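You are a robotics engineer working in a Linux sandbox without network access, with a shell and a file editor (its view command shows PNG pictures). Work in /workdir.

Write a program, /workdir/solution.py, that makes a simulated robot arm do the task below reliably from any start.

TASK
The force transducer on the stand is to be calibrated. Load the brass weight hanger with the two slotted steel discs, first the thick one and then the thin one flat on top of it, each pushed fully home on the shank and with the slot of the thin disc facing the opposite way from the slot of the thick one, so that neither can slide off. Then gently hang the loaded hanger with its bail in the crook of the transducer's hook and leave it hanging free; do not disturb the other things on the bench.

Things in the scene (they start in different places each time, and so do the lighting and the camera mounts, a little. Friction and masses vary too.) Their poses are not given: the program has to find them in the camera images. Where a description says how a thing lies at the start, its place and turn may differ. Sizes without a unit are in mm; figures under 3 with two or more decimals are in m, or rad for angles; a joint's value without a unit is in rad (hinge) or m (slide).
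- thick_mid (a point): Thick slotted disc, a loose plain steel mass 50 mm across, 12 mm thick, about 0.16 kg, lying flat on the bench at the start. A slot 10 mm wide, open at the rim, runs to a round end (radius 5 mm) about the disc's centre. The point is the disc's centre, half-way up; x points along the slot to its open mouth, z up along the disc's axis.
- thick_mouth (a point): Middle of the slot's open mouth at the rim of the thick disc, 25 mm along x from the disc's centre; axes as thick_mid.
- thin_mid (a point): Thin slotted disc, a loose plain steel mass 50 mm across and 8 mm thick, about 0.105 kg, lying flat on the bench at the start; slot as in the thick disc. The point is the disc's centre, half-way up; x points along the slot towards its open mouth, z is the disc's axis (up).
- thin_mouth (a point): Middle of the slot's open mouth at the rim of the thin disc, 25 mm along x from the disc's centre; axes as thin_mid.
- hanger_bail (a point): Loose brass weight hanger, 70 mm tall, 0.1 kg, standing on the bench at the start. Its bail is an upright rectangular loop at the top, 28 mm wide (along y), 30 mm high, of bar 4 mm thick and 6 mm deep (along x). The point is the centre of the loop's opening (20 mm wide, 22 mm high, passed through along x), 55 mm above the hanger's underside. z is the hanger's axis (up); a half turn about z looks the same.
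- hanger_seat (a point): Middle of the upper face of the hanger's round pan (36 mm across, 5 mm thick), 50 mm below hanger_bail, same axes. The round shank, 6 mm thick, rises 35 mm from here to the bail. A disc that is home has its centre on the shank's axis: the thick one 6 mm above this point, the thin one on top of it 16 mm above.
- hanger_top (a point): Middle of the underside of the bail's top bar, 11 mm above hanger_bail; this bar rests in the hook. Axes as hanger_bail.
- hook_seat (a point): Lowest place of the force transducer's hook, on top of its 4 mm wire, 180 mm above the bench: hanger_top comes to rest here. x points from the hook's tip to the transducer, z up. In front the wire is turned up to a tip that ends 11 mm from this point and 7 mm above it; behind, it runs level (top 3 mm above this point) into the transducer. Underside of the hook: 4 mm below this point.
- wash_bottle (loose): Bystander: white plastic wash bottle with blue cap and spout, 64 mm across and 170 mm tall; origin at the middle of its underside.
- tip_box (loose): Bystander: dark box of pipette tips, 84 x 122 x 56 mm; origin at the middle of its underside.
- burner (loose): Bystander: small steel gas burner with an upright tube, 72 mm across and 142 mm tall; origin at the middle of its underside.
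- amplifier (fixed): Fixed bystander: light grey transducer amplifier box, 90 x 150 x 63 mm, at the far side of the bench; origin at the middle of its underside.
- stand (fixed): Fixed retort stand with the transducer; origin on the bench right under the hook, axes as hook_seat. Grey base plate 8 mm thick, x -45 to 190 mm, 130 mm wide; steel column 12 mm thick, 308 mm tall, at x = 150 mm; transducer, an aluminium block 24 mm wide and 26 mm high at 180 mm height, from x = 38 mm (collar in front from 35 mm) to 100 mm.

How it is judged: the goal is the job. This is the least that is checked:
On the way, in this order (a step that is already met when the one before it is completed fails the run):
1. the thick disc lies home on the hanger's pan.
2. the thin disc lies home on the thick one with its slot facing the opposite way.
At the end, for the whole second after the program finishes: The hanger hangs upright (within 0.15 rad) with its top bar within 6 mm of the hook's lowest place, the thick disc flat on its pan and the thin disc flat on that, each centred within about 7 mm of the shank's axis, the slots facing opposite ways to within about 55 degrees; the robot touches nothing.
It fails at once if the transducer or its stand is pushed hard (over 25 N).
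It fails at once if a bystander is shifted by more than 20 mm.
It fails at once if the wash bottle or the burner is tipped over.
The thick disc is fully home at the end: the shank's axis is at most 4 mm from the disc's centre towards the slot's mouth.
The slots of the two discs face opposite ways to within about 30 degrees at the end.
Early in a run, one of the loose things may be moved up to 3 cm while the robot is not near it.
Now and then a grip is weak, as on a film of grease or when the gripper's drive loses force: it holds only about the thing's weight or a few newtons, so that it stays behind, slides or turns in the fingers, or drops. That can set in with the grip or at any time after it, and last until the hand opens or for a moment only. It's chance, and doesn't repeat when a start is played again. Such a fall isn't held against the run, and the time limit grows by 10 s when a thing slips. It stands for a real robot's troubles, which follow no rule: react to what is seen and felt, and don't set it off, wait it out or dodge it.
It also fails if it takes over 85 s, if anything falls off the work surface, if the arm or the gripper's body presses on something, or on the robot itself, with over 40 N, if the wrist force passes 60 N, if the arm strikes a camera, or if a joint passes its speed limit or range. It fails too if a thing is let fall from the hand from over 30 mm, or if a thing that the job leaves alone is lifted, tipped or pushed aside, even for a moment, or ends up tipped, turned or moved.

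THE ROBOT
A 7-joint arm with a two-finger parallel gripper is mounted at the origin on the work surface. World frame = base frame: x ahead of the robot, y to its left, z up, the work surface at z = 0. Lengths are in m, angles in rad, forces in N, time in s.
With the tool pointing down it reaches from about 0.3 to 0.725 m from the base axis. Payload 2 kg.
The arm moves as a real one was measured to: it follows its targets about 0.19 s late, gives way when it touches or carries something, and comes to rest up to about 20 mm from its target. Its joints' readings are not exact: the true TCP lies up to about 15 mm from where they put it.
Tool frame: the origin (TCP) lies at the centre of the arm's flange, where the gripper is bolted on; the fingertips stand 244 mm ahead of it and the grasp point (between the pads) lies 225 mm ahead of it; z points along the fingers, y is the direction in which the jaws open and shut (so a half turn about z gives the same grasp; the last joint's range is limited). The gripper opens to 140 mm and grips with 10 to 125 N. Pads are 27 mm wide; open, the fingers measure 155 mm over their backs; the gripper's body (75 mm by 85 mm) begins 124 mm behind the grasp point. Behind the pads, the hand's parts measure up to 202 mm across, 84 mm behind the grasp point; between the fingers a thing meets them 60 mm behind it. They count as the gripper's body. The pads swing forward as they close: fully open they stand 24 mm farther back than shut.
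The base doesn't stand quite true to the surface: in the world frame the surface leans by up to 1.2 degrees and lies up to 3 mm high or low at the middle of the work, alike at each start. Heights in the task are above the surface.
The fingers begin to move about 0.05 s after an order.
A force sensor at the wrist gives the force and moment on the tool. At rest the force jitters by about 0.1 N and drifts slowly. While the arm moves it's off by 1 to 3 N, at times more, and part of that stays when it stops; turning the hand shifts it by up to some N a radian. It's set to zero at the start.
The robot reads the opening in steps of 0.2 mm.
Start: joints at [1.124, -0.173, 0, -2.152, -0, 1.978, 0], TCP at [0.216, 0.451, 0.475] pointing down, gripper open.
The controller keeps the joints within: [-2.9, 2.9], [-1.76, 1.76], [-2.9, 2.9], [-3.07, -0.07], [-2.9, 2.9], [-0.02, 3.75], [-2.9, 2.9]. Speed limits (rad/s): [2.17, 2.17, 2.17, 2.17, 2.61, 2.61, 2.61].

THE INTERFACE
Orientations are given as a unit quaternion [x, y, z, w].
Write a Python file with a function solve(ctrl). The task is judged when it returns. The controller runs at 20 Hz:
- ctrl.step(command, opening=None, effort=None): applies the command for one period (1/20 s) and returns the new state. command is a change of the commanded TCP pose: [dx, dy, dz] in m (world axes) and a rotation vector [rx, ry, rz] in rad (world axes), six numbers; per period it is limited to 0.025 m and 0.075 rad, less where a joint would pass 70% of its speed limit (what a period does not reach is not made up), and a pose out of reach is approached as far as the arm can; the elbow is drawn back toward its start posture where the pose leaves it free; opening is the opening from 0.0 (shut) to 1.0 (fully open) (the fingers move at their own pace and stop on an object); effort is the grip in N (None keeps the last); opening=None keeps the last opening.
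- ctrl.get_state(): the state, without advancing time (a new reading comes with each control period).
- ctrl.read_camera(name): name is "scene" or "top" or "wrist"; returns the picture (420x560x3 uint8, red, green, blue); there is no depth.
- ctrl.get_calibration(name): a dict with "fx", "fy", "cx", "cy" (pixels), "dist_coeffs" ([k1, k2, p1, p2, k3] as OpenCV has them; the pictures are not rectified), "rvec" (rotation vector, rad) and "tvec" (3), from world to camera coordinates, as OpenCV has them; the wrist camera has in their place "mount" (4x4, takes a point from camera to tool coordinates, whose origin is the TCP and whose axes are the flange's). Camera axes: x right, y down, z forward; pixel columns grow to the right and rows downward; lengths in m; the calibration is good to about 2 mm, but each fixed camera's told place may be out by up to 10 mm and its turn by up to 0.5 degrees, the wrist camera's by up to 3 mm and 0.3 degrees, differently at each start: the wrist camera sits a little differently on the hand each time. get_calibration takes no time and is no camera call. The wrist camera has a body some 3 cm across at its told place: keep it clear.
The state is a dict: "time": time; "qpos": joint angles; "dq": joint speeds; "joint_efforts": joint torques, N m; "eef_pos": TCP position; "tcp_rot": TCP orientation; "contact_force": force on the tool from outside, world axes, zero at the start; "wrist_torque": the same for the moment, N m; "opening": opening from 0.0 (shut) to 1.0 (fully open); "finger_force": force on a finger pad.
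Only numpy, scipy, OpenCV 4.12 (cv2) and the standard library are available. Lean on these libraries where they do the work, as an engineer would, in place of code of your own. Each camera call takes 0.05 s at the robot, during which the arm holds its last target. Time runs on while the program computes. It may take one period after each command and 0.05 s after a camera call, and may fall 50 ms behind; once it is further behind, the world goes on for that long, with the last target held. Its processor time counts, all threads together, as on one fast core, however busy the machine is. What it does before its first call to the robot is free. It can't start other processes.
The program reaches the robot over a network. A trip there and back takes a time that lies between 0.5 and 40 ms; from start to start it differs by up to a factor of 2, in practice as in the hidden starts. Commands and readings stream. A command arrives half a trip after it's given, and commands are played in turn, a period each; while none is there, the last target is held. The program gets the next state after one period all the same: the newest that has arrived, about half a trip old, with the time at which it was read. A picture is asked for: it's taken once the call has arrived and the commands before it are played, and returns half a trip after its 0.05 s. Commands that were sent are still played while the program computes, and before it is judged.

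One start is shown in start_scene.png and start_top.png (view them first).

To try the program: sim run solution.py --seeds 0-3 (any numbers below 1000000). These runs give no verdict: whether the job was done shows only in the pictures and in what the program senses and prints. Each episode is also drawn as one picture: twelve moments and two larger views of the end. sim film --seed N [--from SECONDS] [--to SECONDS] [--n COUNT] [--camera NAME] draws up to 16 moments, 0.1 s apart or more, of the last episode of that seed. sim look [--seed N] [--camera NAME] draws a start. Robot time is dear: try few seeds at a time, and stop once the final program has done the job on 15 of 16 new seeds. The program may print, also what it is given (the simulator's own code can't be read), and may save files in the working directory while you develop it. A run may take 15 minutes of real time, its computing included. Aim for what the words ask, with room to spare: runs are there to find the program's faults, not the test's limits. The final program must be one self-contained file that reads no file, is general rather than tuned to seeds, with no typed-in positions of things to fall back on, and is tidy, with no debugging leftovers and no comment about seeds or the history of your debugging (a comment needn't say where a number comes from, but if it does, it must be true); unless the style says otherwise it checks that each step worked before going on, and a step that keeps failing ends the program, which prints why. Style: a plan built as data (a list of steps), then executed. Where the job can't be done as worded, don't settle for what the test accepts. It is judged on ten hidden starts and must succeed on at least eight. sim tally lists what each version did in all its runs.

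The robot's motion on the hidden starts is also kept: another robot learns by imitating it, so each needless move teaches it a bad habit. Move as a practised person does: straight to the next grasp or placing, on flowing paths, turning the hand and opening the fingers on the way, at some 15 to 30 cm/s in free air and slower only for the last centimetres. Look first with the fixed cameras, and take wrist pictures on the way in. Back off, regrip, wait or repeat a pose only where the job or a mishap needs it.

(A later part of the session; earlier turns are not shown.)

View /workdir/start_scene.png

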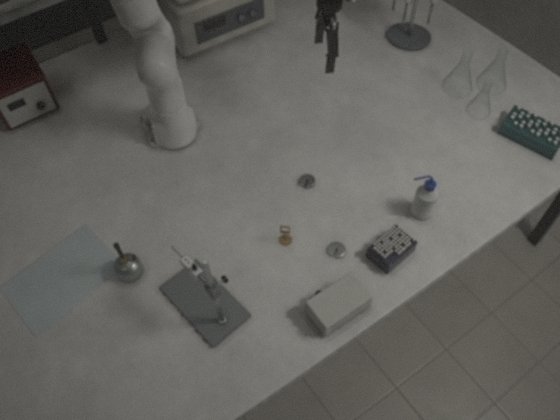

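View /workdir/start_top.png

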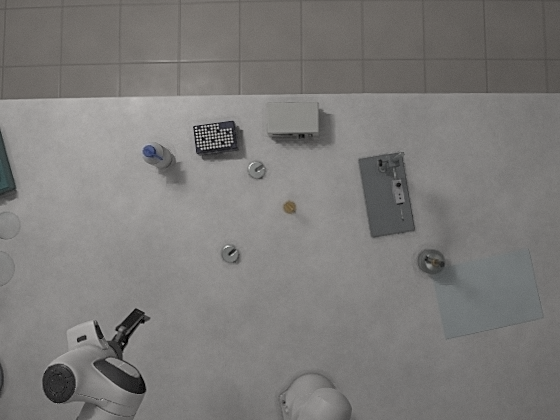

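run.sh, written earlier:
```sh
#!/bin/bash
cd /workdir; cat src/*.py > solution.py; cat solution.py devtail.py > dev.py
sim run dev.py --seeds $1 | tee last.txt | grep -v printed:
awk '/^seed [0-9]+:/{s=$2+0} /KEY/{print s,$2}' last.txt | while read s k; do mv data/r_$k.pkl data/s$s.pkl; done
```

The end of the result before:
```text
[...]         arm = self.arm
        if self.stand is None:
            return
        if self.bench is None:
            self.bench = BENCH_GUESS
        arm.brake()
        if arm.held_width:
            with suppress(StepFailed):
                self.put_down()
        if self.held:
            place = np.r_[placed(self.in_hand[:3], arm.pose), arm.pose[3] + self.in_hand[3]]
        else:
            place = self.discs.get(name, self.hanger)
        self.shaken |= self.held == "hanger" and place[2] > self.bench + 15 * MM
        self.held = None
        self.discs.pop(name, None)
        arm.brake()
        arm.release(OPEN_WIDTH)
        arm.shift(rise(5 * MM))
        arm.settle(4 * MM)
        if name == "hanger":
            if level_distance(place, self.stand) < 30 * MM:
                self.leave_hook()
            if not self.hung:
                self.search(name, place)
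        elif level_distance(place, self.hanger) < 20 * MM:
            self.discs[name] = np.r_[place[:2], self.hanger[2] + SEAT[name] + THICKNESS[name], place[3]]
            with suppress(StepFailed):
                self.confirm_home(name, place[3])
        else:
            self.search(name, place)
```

```bash
cd /workdir && sed -n 262,332p src/g_job.py; cat run.sh devtail.py; cat stats.py; sim tally | tail -30
```

```text
        bench = arm.touch_down(face - 25 * MM) + pad_setback(OPEN_WIDTH)
        return face - bench, bench

    def pick_disc(self, name):
        """Grip a disc by its rim, with the slot left free."""
        arm = self.arm
        self.reach_disc(name)
        face = self.discs[name]
        if level_distance(face, self.hanger) < DISC_RADIUS:
            underside = self.hanger[2] + SEAT[name]
        elif self.sure_of_thick:
            arm.shift(rise(5 * MM - THICKNESS[name]), 0.35)
            underside = arm.touch_down(face[2] - 35 * MM) + pad_setback(OPEN_WIDTH)
        else:
            thickness, underside = self.feel_thickness(name)
            self.sure_of_thick = True
            if thickness < np.mean(list(THICKNESS.values())):
                self.discs = {"thick": self.discs["thin"], "thin": face}
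                return self.pick_disc(name)
        if self.bench is None:
            self.bench = self.hanger[2] = underside
        change = rise(underside + TIP_GAP[name] - pad_setback(2 * DISC_RADIUS) - arm.goal[2])
        arm.shift(change, PERIOD if change[2] > 0 else 0.5)
        arm.run(arm.time_left + PERIOD)
        self.glance()
        arm.grip(2 * DISC_RADIUS, GRIP)
        self.held = name
        del self.discs[name]
        self.in_hand = np.r_[(face - arm.pose)[:2] @ heading(arm.pose[3]), 0,
                             underside + THICKNESS[name] - arm.goal[2], wrap(face[3] - arm.pose[3])]

    # ------------------------------------------------------------ step: load a disc

    def before_shank(self, yaw, distance):
        """The hand pose that holds the disc with its slot towards the shank, at a distance."""
        slot = yaw + self.in_hand[3]
        height = self.hanger[2] + SEAT[self.held] + SLIDE_GAP[self.held] + THICKNESS[self.held]
        return self.hand_for(np.r_[self.hanger[:2] - distance * heading(slot), height, slot])

    def bring_to_shank(self, name):
        """Carry the held disc until its slot's mouth is lined up with the shank."""
        arm, shape = self.arm, hand_shape(2 * DISC_RADIUS, (-2, 11))
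        yaw = self.loading_chooser(name)(arm.goal, self.in_hand[3])[1]
        self.travel(self.before_shank(yaw, DISC_GATE), shape, 25 * MM, 12 * MM)
        for earliest, latest in ((1.6, 0.5), (0.4, 0.15)):
            if not self.hanger_seen and self.comes_in_sight(placed(HANGER_BOUNDS, self.hanger), earliest, latest):
                view = self.wrist_view()
                self.check_held_disc(view)
                self.find_hanger(view, 50 * MM, HALF_TURN)
                self.steer(self.before_shank(yaw, DISC_GATE))
        for _ in range(3):
            arm.settle(8 * MM)
            view = self.wrist_view()
            self.check_held_disc(view)
            if not (self.hanger_seen and self.find_hanger(view, 12 * MM, [self.hanger[3]])
                    or self.find_hanger(view, 45 * MM, HALF_TURN)):
                raise StepFailed("the wrist camera does not show the hanger")
            if level_distance(self.before_shank(yaw, DISC_GATE), arm.goal) < 14 * MM:
                break
            self.travel(self.before_shank(yaw, DISC_GATE), shape, 0, 0)
        arm.carrying = False
        arm.aim(self.before_shank(yaw, DISC_GATE), 0.2)
        arm.aim(self.before_shank(yaw, 31 * MM), 0.45)
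        arm.run(0.25)
        arm.line_up(1 * MM, along=heading(yaw + self.in_hand[3]))

    def load_disc(self, name):
        """Slide the held disc home on the shank and lay it down."""
        arm = self.arm
        if level_distance(arm.goal, self.hanger) > DISC_RADIUS:
            self.bring_to_shank(name)
#!/bin/bash
cd /workdir; cat src/*.py > solution.py; cat solution.py devtail.py > dev.py
sim run dev.py --seeds $1 | tee last.txt | grep -v printed:
awk '/^seed [0-9]+:/{s=$2+0} /KEY/{print s,$2}' last.txt | while read s k; do mv data/r_$k.pkl data/s$s.pkl; done

import pickle, traceback
_solve=solve
def solve(ctrl):
    np.set_printoptions(precision=1,suppress=True,linewidth=200)
    D=dict(cal={n:ctrl.get_calibration(n) for n in('top','scene','wrist')},pics=[],log=[],fits=[],touch=[],txt=[]);g=globals();A=[];undo=[]
    def say(*a): D['txt'].append('%5.2f '%(A[0].time if A else 0)+' '.join(map(str,a)))
    def hook(cls,n,after=None,before=None):
        f=getattr(cls,n) if cls else g[n];undo.append((cls,n,f))
        def w(*a,**k):
            if before: before(*a)
            r=f(*a,**k)
            if after: after(r,*a)
            return r
        setattr(cls,n,w) if cls else g.__setitem__(n,w)
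    hook(Arm,'__init__',lambda r,s,c:A.append(s))
    hook(Arm,'tick',None,lambda s:D['log'].append((s.time,s.sent.copy(),s.pose,s.due,s.state)))
    hook(Arm,'picture',lambda r,s,n:D['pics'].append((n,*r)))
    hook(Arm,'touch_down',lambda r,s,*a:(D['touch'].append((s.time,s.pose,s.width)),say('touch',s.pose*1e3,s.push)))
    hook(Arm,'grip',lambda r,s,*a:say('grip',s.pose*1e3,'%.1f %.1f'%(s.width*1e3,s.state['finger_force'])))
    hook(Job,'survey',lambda r,s:(D.update(job={k:v for k,v in s.__dict__.items() if k in('hanger','stand','bystanders')}),say('survey',s.sure_of_thick,{k:v*1e3 for k,v in s.discs.items()},s.hanger*1e3,s.stand*1e3)))
    hook(Job,'note_held_pose',lambda r,s,*a:say('   in hand',s.in_hand*1e3))
    hook(Job,'disc_on_shank',lambda r,s,*a:say('ON SHANK',(r-s.hanger)[:3]@yaw_matrix(r[3])[:,:2]*1e3,'%.1f deg'%np.degrees(wrap(r[3]-s.hanger[3]))))
    hook(Job,'travel',lambda r,s,*a:say('travel',s.arm.goal*1e3,'%.2f'%s.arm.time_left))
    for n in('pick_disc','load_disc','pick_hanger','hang'): hook(Job,n,None,lambda s,*a,n=n:say('==',n,*a))
    hook(Job,'feel_thickness',lambda r,*a:say('FEEL',np.array(r)*1e3))
    for n in('track_disc','see_held_bail','see_hanger','see_bail','see_plate','see_transducer'):
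        hook(None,n,lambda r,v,*a,n=n:(D['fits'].append((n,len(D['pics'])-1,a,r.pose.copy(),r.support,r.in_sight,np.packbits(v.clear>.5))),say('  ',n,r.pose*1e3,'%.2f %.2f'%(r.support,r.in_sight))))
    import json,os
    inj=json.load(open('inject.json')) if os.path.exists('inject.json') else [];J=[];hook(Job,'__init__',lambda r,s,c:J.append(s));hook(Job,'recover',None,lambda s,*a:say('== recover',*a))
    class C:
        n=0
        def __getattr__(s,k): return getattr(ctrl,k)
        def step(s,c,o=None,e=None):
            j=J[0]
            if inj and j.held==inj[0][0] and j.arm.held_width and level_distance(j.arm.pose,j.stand if j.held=='hanger' else j.hanger)<inj[0][1]*MM and (j.held=='hanger' or inj[0][1]>60 or j.arm.tip[2]<.04): s.n=3;say('PRINT INJECT',inj.pop(0),j.arm.pose*1e3)
            if s.n: s.n-=1;o=(.034 if j.held=='hanger' else .055)/STROKE
            return ctrl.step(c,o,e)
    g['print']=lambda *a:say('PRINT',*a)
    try: _solve(C())
    except Exception: say('PRINT',traceback.format_exc())
    finally:
        del g['print']
        for cls,n,f in undo[::-1]: setattr(cls,n,f) if cls else g.__setitem__(n,f)
        key='%.5f'%D['cal']['top']['tvec'][0];pickle.dump(D,open('data/r_%s.pkl'%key,'wb'));print('KEY',key)
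        print('\n'.join(t for t in D['txt'] if any(k in t for k in('PRINT','FEEL'))))
from lib import *
import sys
rows=[]
for s in sys.argv[1:]:
    D=pickle.load(open(f'data/s{s}.pkl','rb'));L=D['log'];t=np.array([l[0] for l in L]);P=np.array([l[2] for l in L])
    sup={}
    for f in D['fits'][1:]: sup[f[0][4:]]=min(sup.get(f[0][4:],1),round(float(f[4]),2))
    tr=[f for f in D['fits'] if f[0]=='see_transducer']
    print(s,'touch',np.array([x[1][2] for x in D['touch']])*1e3,sup,(tr[-1][3]-tr[-1][2][0])[:2]*1e3 if tr else '');print('    ',[x[15:] for x in D['txt'] if 'SHANK' in x],'end',(D['fits'][-1][3]-D['fits'][-2][3])[:2]*1e3,'%.2f'%D['fits'][-1][4],(D['fits'][-2][3]-tr[-1][3])[:2]*1e3 if tr else '')
    im=np.full((300,1800,3),255,'u1');v=np.linalg.norm(np.diff(P[:,:3],axis=0),axis=1)/np.diff(t);w=abs(np.diff(P[:,3]))/np.diff(t)
    for y in(0,.1,.2,.3):cv2.line(im,(0,int(290-y*750)),(1450,int(290-y*750)),(210,210,210))
    for y,c in((v,(0,0,0)),(P[1:,2],(255,0,0)),(w*.1,(0,160,0))):cv2.polylines(im,[np.c_[t[1:]*55,290-y*750].astype('i4')],False,c,1,cv2.LINE_AA)
    for p in D['pics']:cv2.circle(im,(int(p[3]['time']*55),295),3,(0,0,255),-1)
    cv2.polylines(im,[np.c_[1660-P[:,1]*430,350-P[:,0]*430].astype('i4')],False,(0,0,0),1,cv2.LINE_AA);cv2.putText(im,s,(3,22),0,.8,(0,0,255),2);rows.append(im)
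cv2.imwrite('pics/m.png',np.vstack(rows))
version 1, probe0.py: 2 runs, on seeds 0-1; peak wrist force 0 N, highest fall 0 mm, largest shift of a thing to be left alone 0 mm
version 2, probe1.py: 1 runs, on seeds 0; peak wrist force 7 N, highest fall 0 mm, largest shift of a thing to be left alone 0 mm
version 3, probe2.py: 3 runs, on seeds 1-3; peak wrist force 3 N, highest fall 0 mm, largest shift of a thing to be left alone 0 mm
version 4, dev.py: 1 runs, on seeds 0; peak wrist force 15 N, highest fall 0 mm, largest shift of a thing to be left alone 0 mm
version 5, dev.py: 1 runs, on seeds 0; peak wrist force 11 N, highest fall 0 mm, largest shift of a thing to be left alone 0 mm
version 6, dev.py: 1 runs, on seeds 0; peak wrist force 8 N, highest fall 0 mm, largest shift of a thing to be left alone 0 mm
version 7, dev.py: 3 runs, on seeds 1-3; peak wrist force 18 N, highest fall 0 mm, largest shift of a thing to be left alone 0 mm
version 8, dev.py: 2 runs, on seeds 4-5; peak wrist force 15 N, highest fall 101 mm, largest shift of a thing to be left alone 9 mm
version 9, dev.py: 5 runs, on seeds 5-9; peak wrist force 10 N, highest fall 2 mm, largest shift of a thing to be left alone 0 mm
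The program as it stands hasn't run.
```

```bash
cd /workdir && cat lib.py; cat > t20.py <<'E'
from lib import *
import glob
for s in range(10):
    try: D=pickle.load(open(f'data/s{s}.pkl','rb'))
    except Exception as e: continue
    T=D['txt'];print('seed',s)
    for i,t in enumerate(T):
        if ' grip ' in t:
            print('\n'.join(x for x in T[max(0,i-5):i+1] if 'track_disc' in x or 'touch' in x or 'grip' in x));print()
E
python3 t20.py | head -190
```

```text
import pickle,time,glob
exec(''.join(open(f).read() for f in sorted(glob.glob('src/*.py'))))
np.set_printoptions(precision=1,suppress=True,linewidth=200)
def tile(view,outline,pose,r=60,k=3,txt=''):
    P,N=outline(view,pose);px=view.project(placed(P,pose));c=np.rint(px.mean(0)).clip([0,0],[560,420])
    im=cv2.warpAffine(view.rgb*(.6+.4*view.clear[...,None])*1.3,np.array([[k,0,k*(r-c[0])],[0,k,k*(r-c[1])]],float),(int(2*r*k),int(2*r*k)),flags=cv2.INTER_CUBIC).clip(0,255).astype('u1')
    for p in (px-c+r)*k: cv2.circle(im,np.rint(p).astype(int),1,(0,255,0),-1)
    cv2.putText(im,txt,(2,14),0,.5,(255,0,0));return im
def sheet(T,n=5):
    T=T+[T[0]*0]*(-len(T)%n);cv2.imwrite('pics/m.png',np.vstack([np.hstack(T[i:i+n]) for i in range(0,len(T),n)])[...,::-1])
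seed 0
 3.32 touch [471.8 300.5   4.  487.3] [-3.8 -3.6 23.7]
 3.92 grip [471.  301.3   7.9 488.2] 47.7 36.4

10.47 touch [ 548.9  350.4    3.5 1031.2] [-0.9 -0.4  8.2]
11.07 grip [ 547.6  349.6    6.3 1029.5] 48.1 34.8

17.24 grip [ 518.7   78.8   44.9 -977.7] 26.4 34.6

seed 1
 2.23    track_disc [ 607.4  204.6   16.8 2522.2] 0.99 0.93
 2.76    track_disc [ 604.2  204.9   17.1 2530.7] 0.99 1.00
 4.06 touch [ 605.   205.5    3.9 -612.2] [-0.3 -0.1  3.6]
 4.61 grip [ 605.6  205.8    7.5 -611.5] 47.7 36.6

10.01    track_disc [ 416.3  341.3    8.5 5881.9] 0.94 1.00
11.41 touch [ 417.3  341.4    4.2 -403. ] [-5.4 -3.6 39. ]
11.96 grip [ 417.6  340.9    8.1 -401. ] 47.2 35.7

15.39    track_disc [  458.5   105.1    30.1 -1293.9] 0.98 0.67
17.38 grip [  457.3   103.4    35.7 -1664.8] 26.9 34.4

seed 2
 1.65    track_disc [ 485.   210.5   17.6 3901. ] 0.97 1.00
 2.50    track_disc [ 484.7  209.2   16.7 3944.4] 1.00 1.00
 3.30 touch [485.8 206.4   4.1 802.7] [-7.5 -4.4 11.6]
 3.85 grip [487.3 209.5   7.4 802.4] 47.7 36.4

 9.68    track_disc [ 605.9  355.4   13.9 3455.6] 1.00 1.00
10.93 touch [608.  356.5   3.7 311. ] [-1.2 -1.1  6.9]
11.47 grip [608.5 355.9   7.1 309.8] 47.4 35.8

16.41    track_disc [  584.1    79.6    34.3 -4476.6] 0.97 0.79
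17.66 grip [ 584.    79.5   44.4 -685. ] 26.4 34.3

seed 3
 1.60    track_disc [549.1 278.   15.7 724.3] 1.00 0.91
 2.48    track_disc [547.  277.8  14.  750.6] 0.97 1.00
 3.28 touch [549.4 277.4   3.8 749.4] [-5.2 -4.3 27.6]
 3.83 grip [549.1 279.3   8.2 751.7] 47.7 36.3

 8.69    track_disc [ 532.2  176.2    6.8 3987.9] 1.00 0.76
 9.17    track_disc [ 532.4  175.6    9.  4014.4] 0.97 1.00
 9.82 touch [533.3 176.    3.8 872.9] [-11.7   2.   20.7]
10.37 grip [534.  175.1   7.6 873.2] 47.4 36.2

15.21 touch [529.8 106.   24.1 -10. ] [-0.4 -0.2  2.5]
15.54    track_disc [ 530.5  105.4   29.8 3096.9] 0.98 0.77
16.49 grip [ 529.4  106.3   38.6 -352.9] 26.7 34.9

seed 4
 1.73    track_disc [ 532.7  219.9   20.8 3429.5] 1.00 1.00
 2.61    track_disc [ 531.1  218.8   18.6 3420.8] 0.96 1.00
 3.61 touch [532.1 218.    4.  279.6] [-0.7 -0.4  2.1]
 4.16 grip [533.  219.7   8.8 279.3] 47.7 36.6

 5.91    track_disc [ 581.6  164.2   14.5 3272.4] 0.85 1.00
 6.89    track_disc [ 582.4  165.5   13.8 3289.8] 0.95 0.99
 7.84 touch [582.3 166.8   4.3 444.6] [-0.2  0.5  2.2]
 8.39 grip [583.5 166.    7.1 445. ] 48.6 35.8

12.76    track_disc [ 539.   323.2    8.6 4668.7] 0.99 1.00
13.89    track_disc [ 537.   322.8    9.7 4668.7] 1.00 1.00
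14.84 touch [  537.2   323.      4.  -1613. ] [-0.4 -0.1  2.1]
15.39 grip [  539.2   323.8     7.5 -1613.3] 47.4 35.9

17.65    track_disc [ 528.7  205.5   15.3 5375.5] 0.97 0.90
19.19 touch [ 529.3  205.     3.8 -909.8] [-1.1  0.3  8.6]
19.74 grip [ 528.8  205.3    7.5 -907.4] 47.4 35.7

22.63    track_disc [ 562.8  128.9   32.5 -562.8] 1.00 0.67
23.68 grip [ 563.8  127.5   41.4 -508.8] 26.7 34.4

39.71 grip [ 497.5 -258.8   31.7 -439.1] 27.1 34.6

46.55 grip [  572.1  -224.3    45.6 -1310.4] 25.5 29.6

seed 5
 3.93    track_disc [ 662.8  166.1   15.5 4616.4] 1.00 1.00
 4.83 touch [  665.5   165.5     3.5 -1675.1] [-1.4 -1.1  9.3]
 5.43 grip [  664.8   166.7     7.3 -1673. ] 47.7 36.6

11.70    track_disc [ 531.5  234.8    9.7 3551.5] 1.00 1.00
12.79    track_disc [ 531.9  238.    12.3 3551.7] 0.99 1.00
13.69 touch [533.9 240.5   3.8 413.3] [-2.6  0.3  5.5]
14.28 grip [533.6 238.1   7.4 408.8] 47.4 36.3

17.77    track_disc [  517.9   -10.1    32.9 -2899.7] 0.97 0.78
18.93 grip [ 517.5   -8.5   42.  -286.5] 26.7 34.4

seed 6
 1.50    track_disc [ 417.2  313.1   19.5 5611.2] 1.00 1.00
 2.63    track_disc [ 415.8  306.8   20.8 5619.9] 1.00 1.00
 3.93 touch [ 416.3  306.7    4.4 -665.8] [-3.3 -2.3  9.2]
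 4.52 grip [ 417.   308.1    9.3 -665. ] 47.7 36.4

11.42    track_disc [ 568.6  324.7   13.4 5096.3] 1.00 1.00
11.80    track_disc [ 567.   326.6   13.7 5087.5] 1.00 1.00
13.10 touch [ 568.2  327.4    3.2 1950. ] [0.3 0.2 2.5]
13.68 grip [ 567.8  326.6    7.6 1948.9] 47.4 35.9

18.32    track_disc [ 467.6 -119.9   34.3 3108.4] 0.98 0.77
19.17 grip [ 466.3 -120.9   43.3  -70.7] 26.7 34.4

seed 7
 1.37    track_disc [ 484.1  338.3   13.9 4555.4] 0.98 1.00
 2.20    track_disc [ 480.1  340.2   15.1 4494.6] 1.00 1.00
 3.20 touch [ 481.3  340.7   19.8 1353.3] [-0.7 -0.5  3.8]
 4.75 touch [ 480.6  340.3    4.1 1353. ] [-1.6 -1.6 11. ]
 5.33 grip [ 480.4  340.7    7.4 1353.5] 47.7 36.9

11.38    track_disc [ 397.2  279.8   13.7 2146.6] 0.97 1.00
12.83 touch [ 396.   279.8    4.6 2146.6] [-3.4 -2.3  4.7]
13.42 grip [ 397.9  280.9    8.2 2146.9] 47.4 35.6

17.57    track_disc [ 597.5   54.8   32.2 1099. ] 0.90 0.72
18.82 grip [ 596.9   55.    41.  1785.7] 26.7 34.9

seed 8
 1.50    track_disc [ 531.4  360.    19.  1614.4] 1.00 0.86
 2.38    track_disc [ 526.7  361.3   18.3 1605.7] 1.00 1.00
 3.48 touch [ 529.2  361.5    4.  1605.2] [-0.7 -0.9  3.4]
 4.07 grip [ 529.4  363.     8.2 1608.7] 47.7 36.6

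 9.44    track_disc [ 667.7  168.    13.1 5358.1] 0.97 0.96
10.32    track_disc [ 666.   166.    14.4 5340.7] 1.00 1.00
11.32 touch [ 667.7  167.7    3.5 2199.8] [-1.1  1.   4.6]
11.92 grip [ 667.9  165.4    7.5 2200.4] 47.4 35.9

14.97    track_disc [ 624.8   66.6   32.6 4666. ] 0.99 0.82
15.82 grip [ 624.3   69.    42.8 1540.4] 26.4 34.5

seed 9
 1.52    track_disc [ 517.4  371.5   20.8 1727.8] 1.00 1.00
 2.41    track_disc [ 504.6  385.    21.4 1736.6] 0.85 1.00
 3.96 touch [ 505.7  385.4    4.  1737.7] [-1.6 -0.6  5.6]
 4.54 grip [ 505.4  386.     8.  1738.1] 47.7 36.8

11.32    track_disc [ 419.   175.9   13.6 2679.2] 0.96 0.99
12.28 touch [ 417.8  176.9    4.5 -463. ] [-0.4  0.7  2.3]
12.86 grip [ 420.6  175.3    8.8 -465.2] 47.4 35.7

16.18    track_disc [  434.2   100.4    33.  -3178.3] 0.95 0.79
17.18 grip [433.9 101.9  42.2 299.2] 26.7 34.5
```

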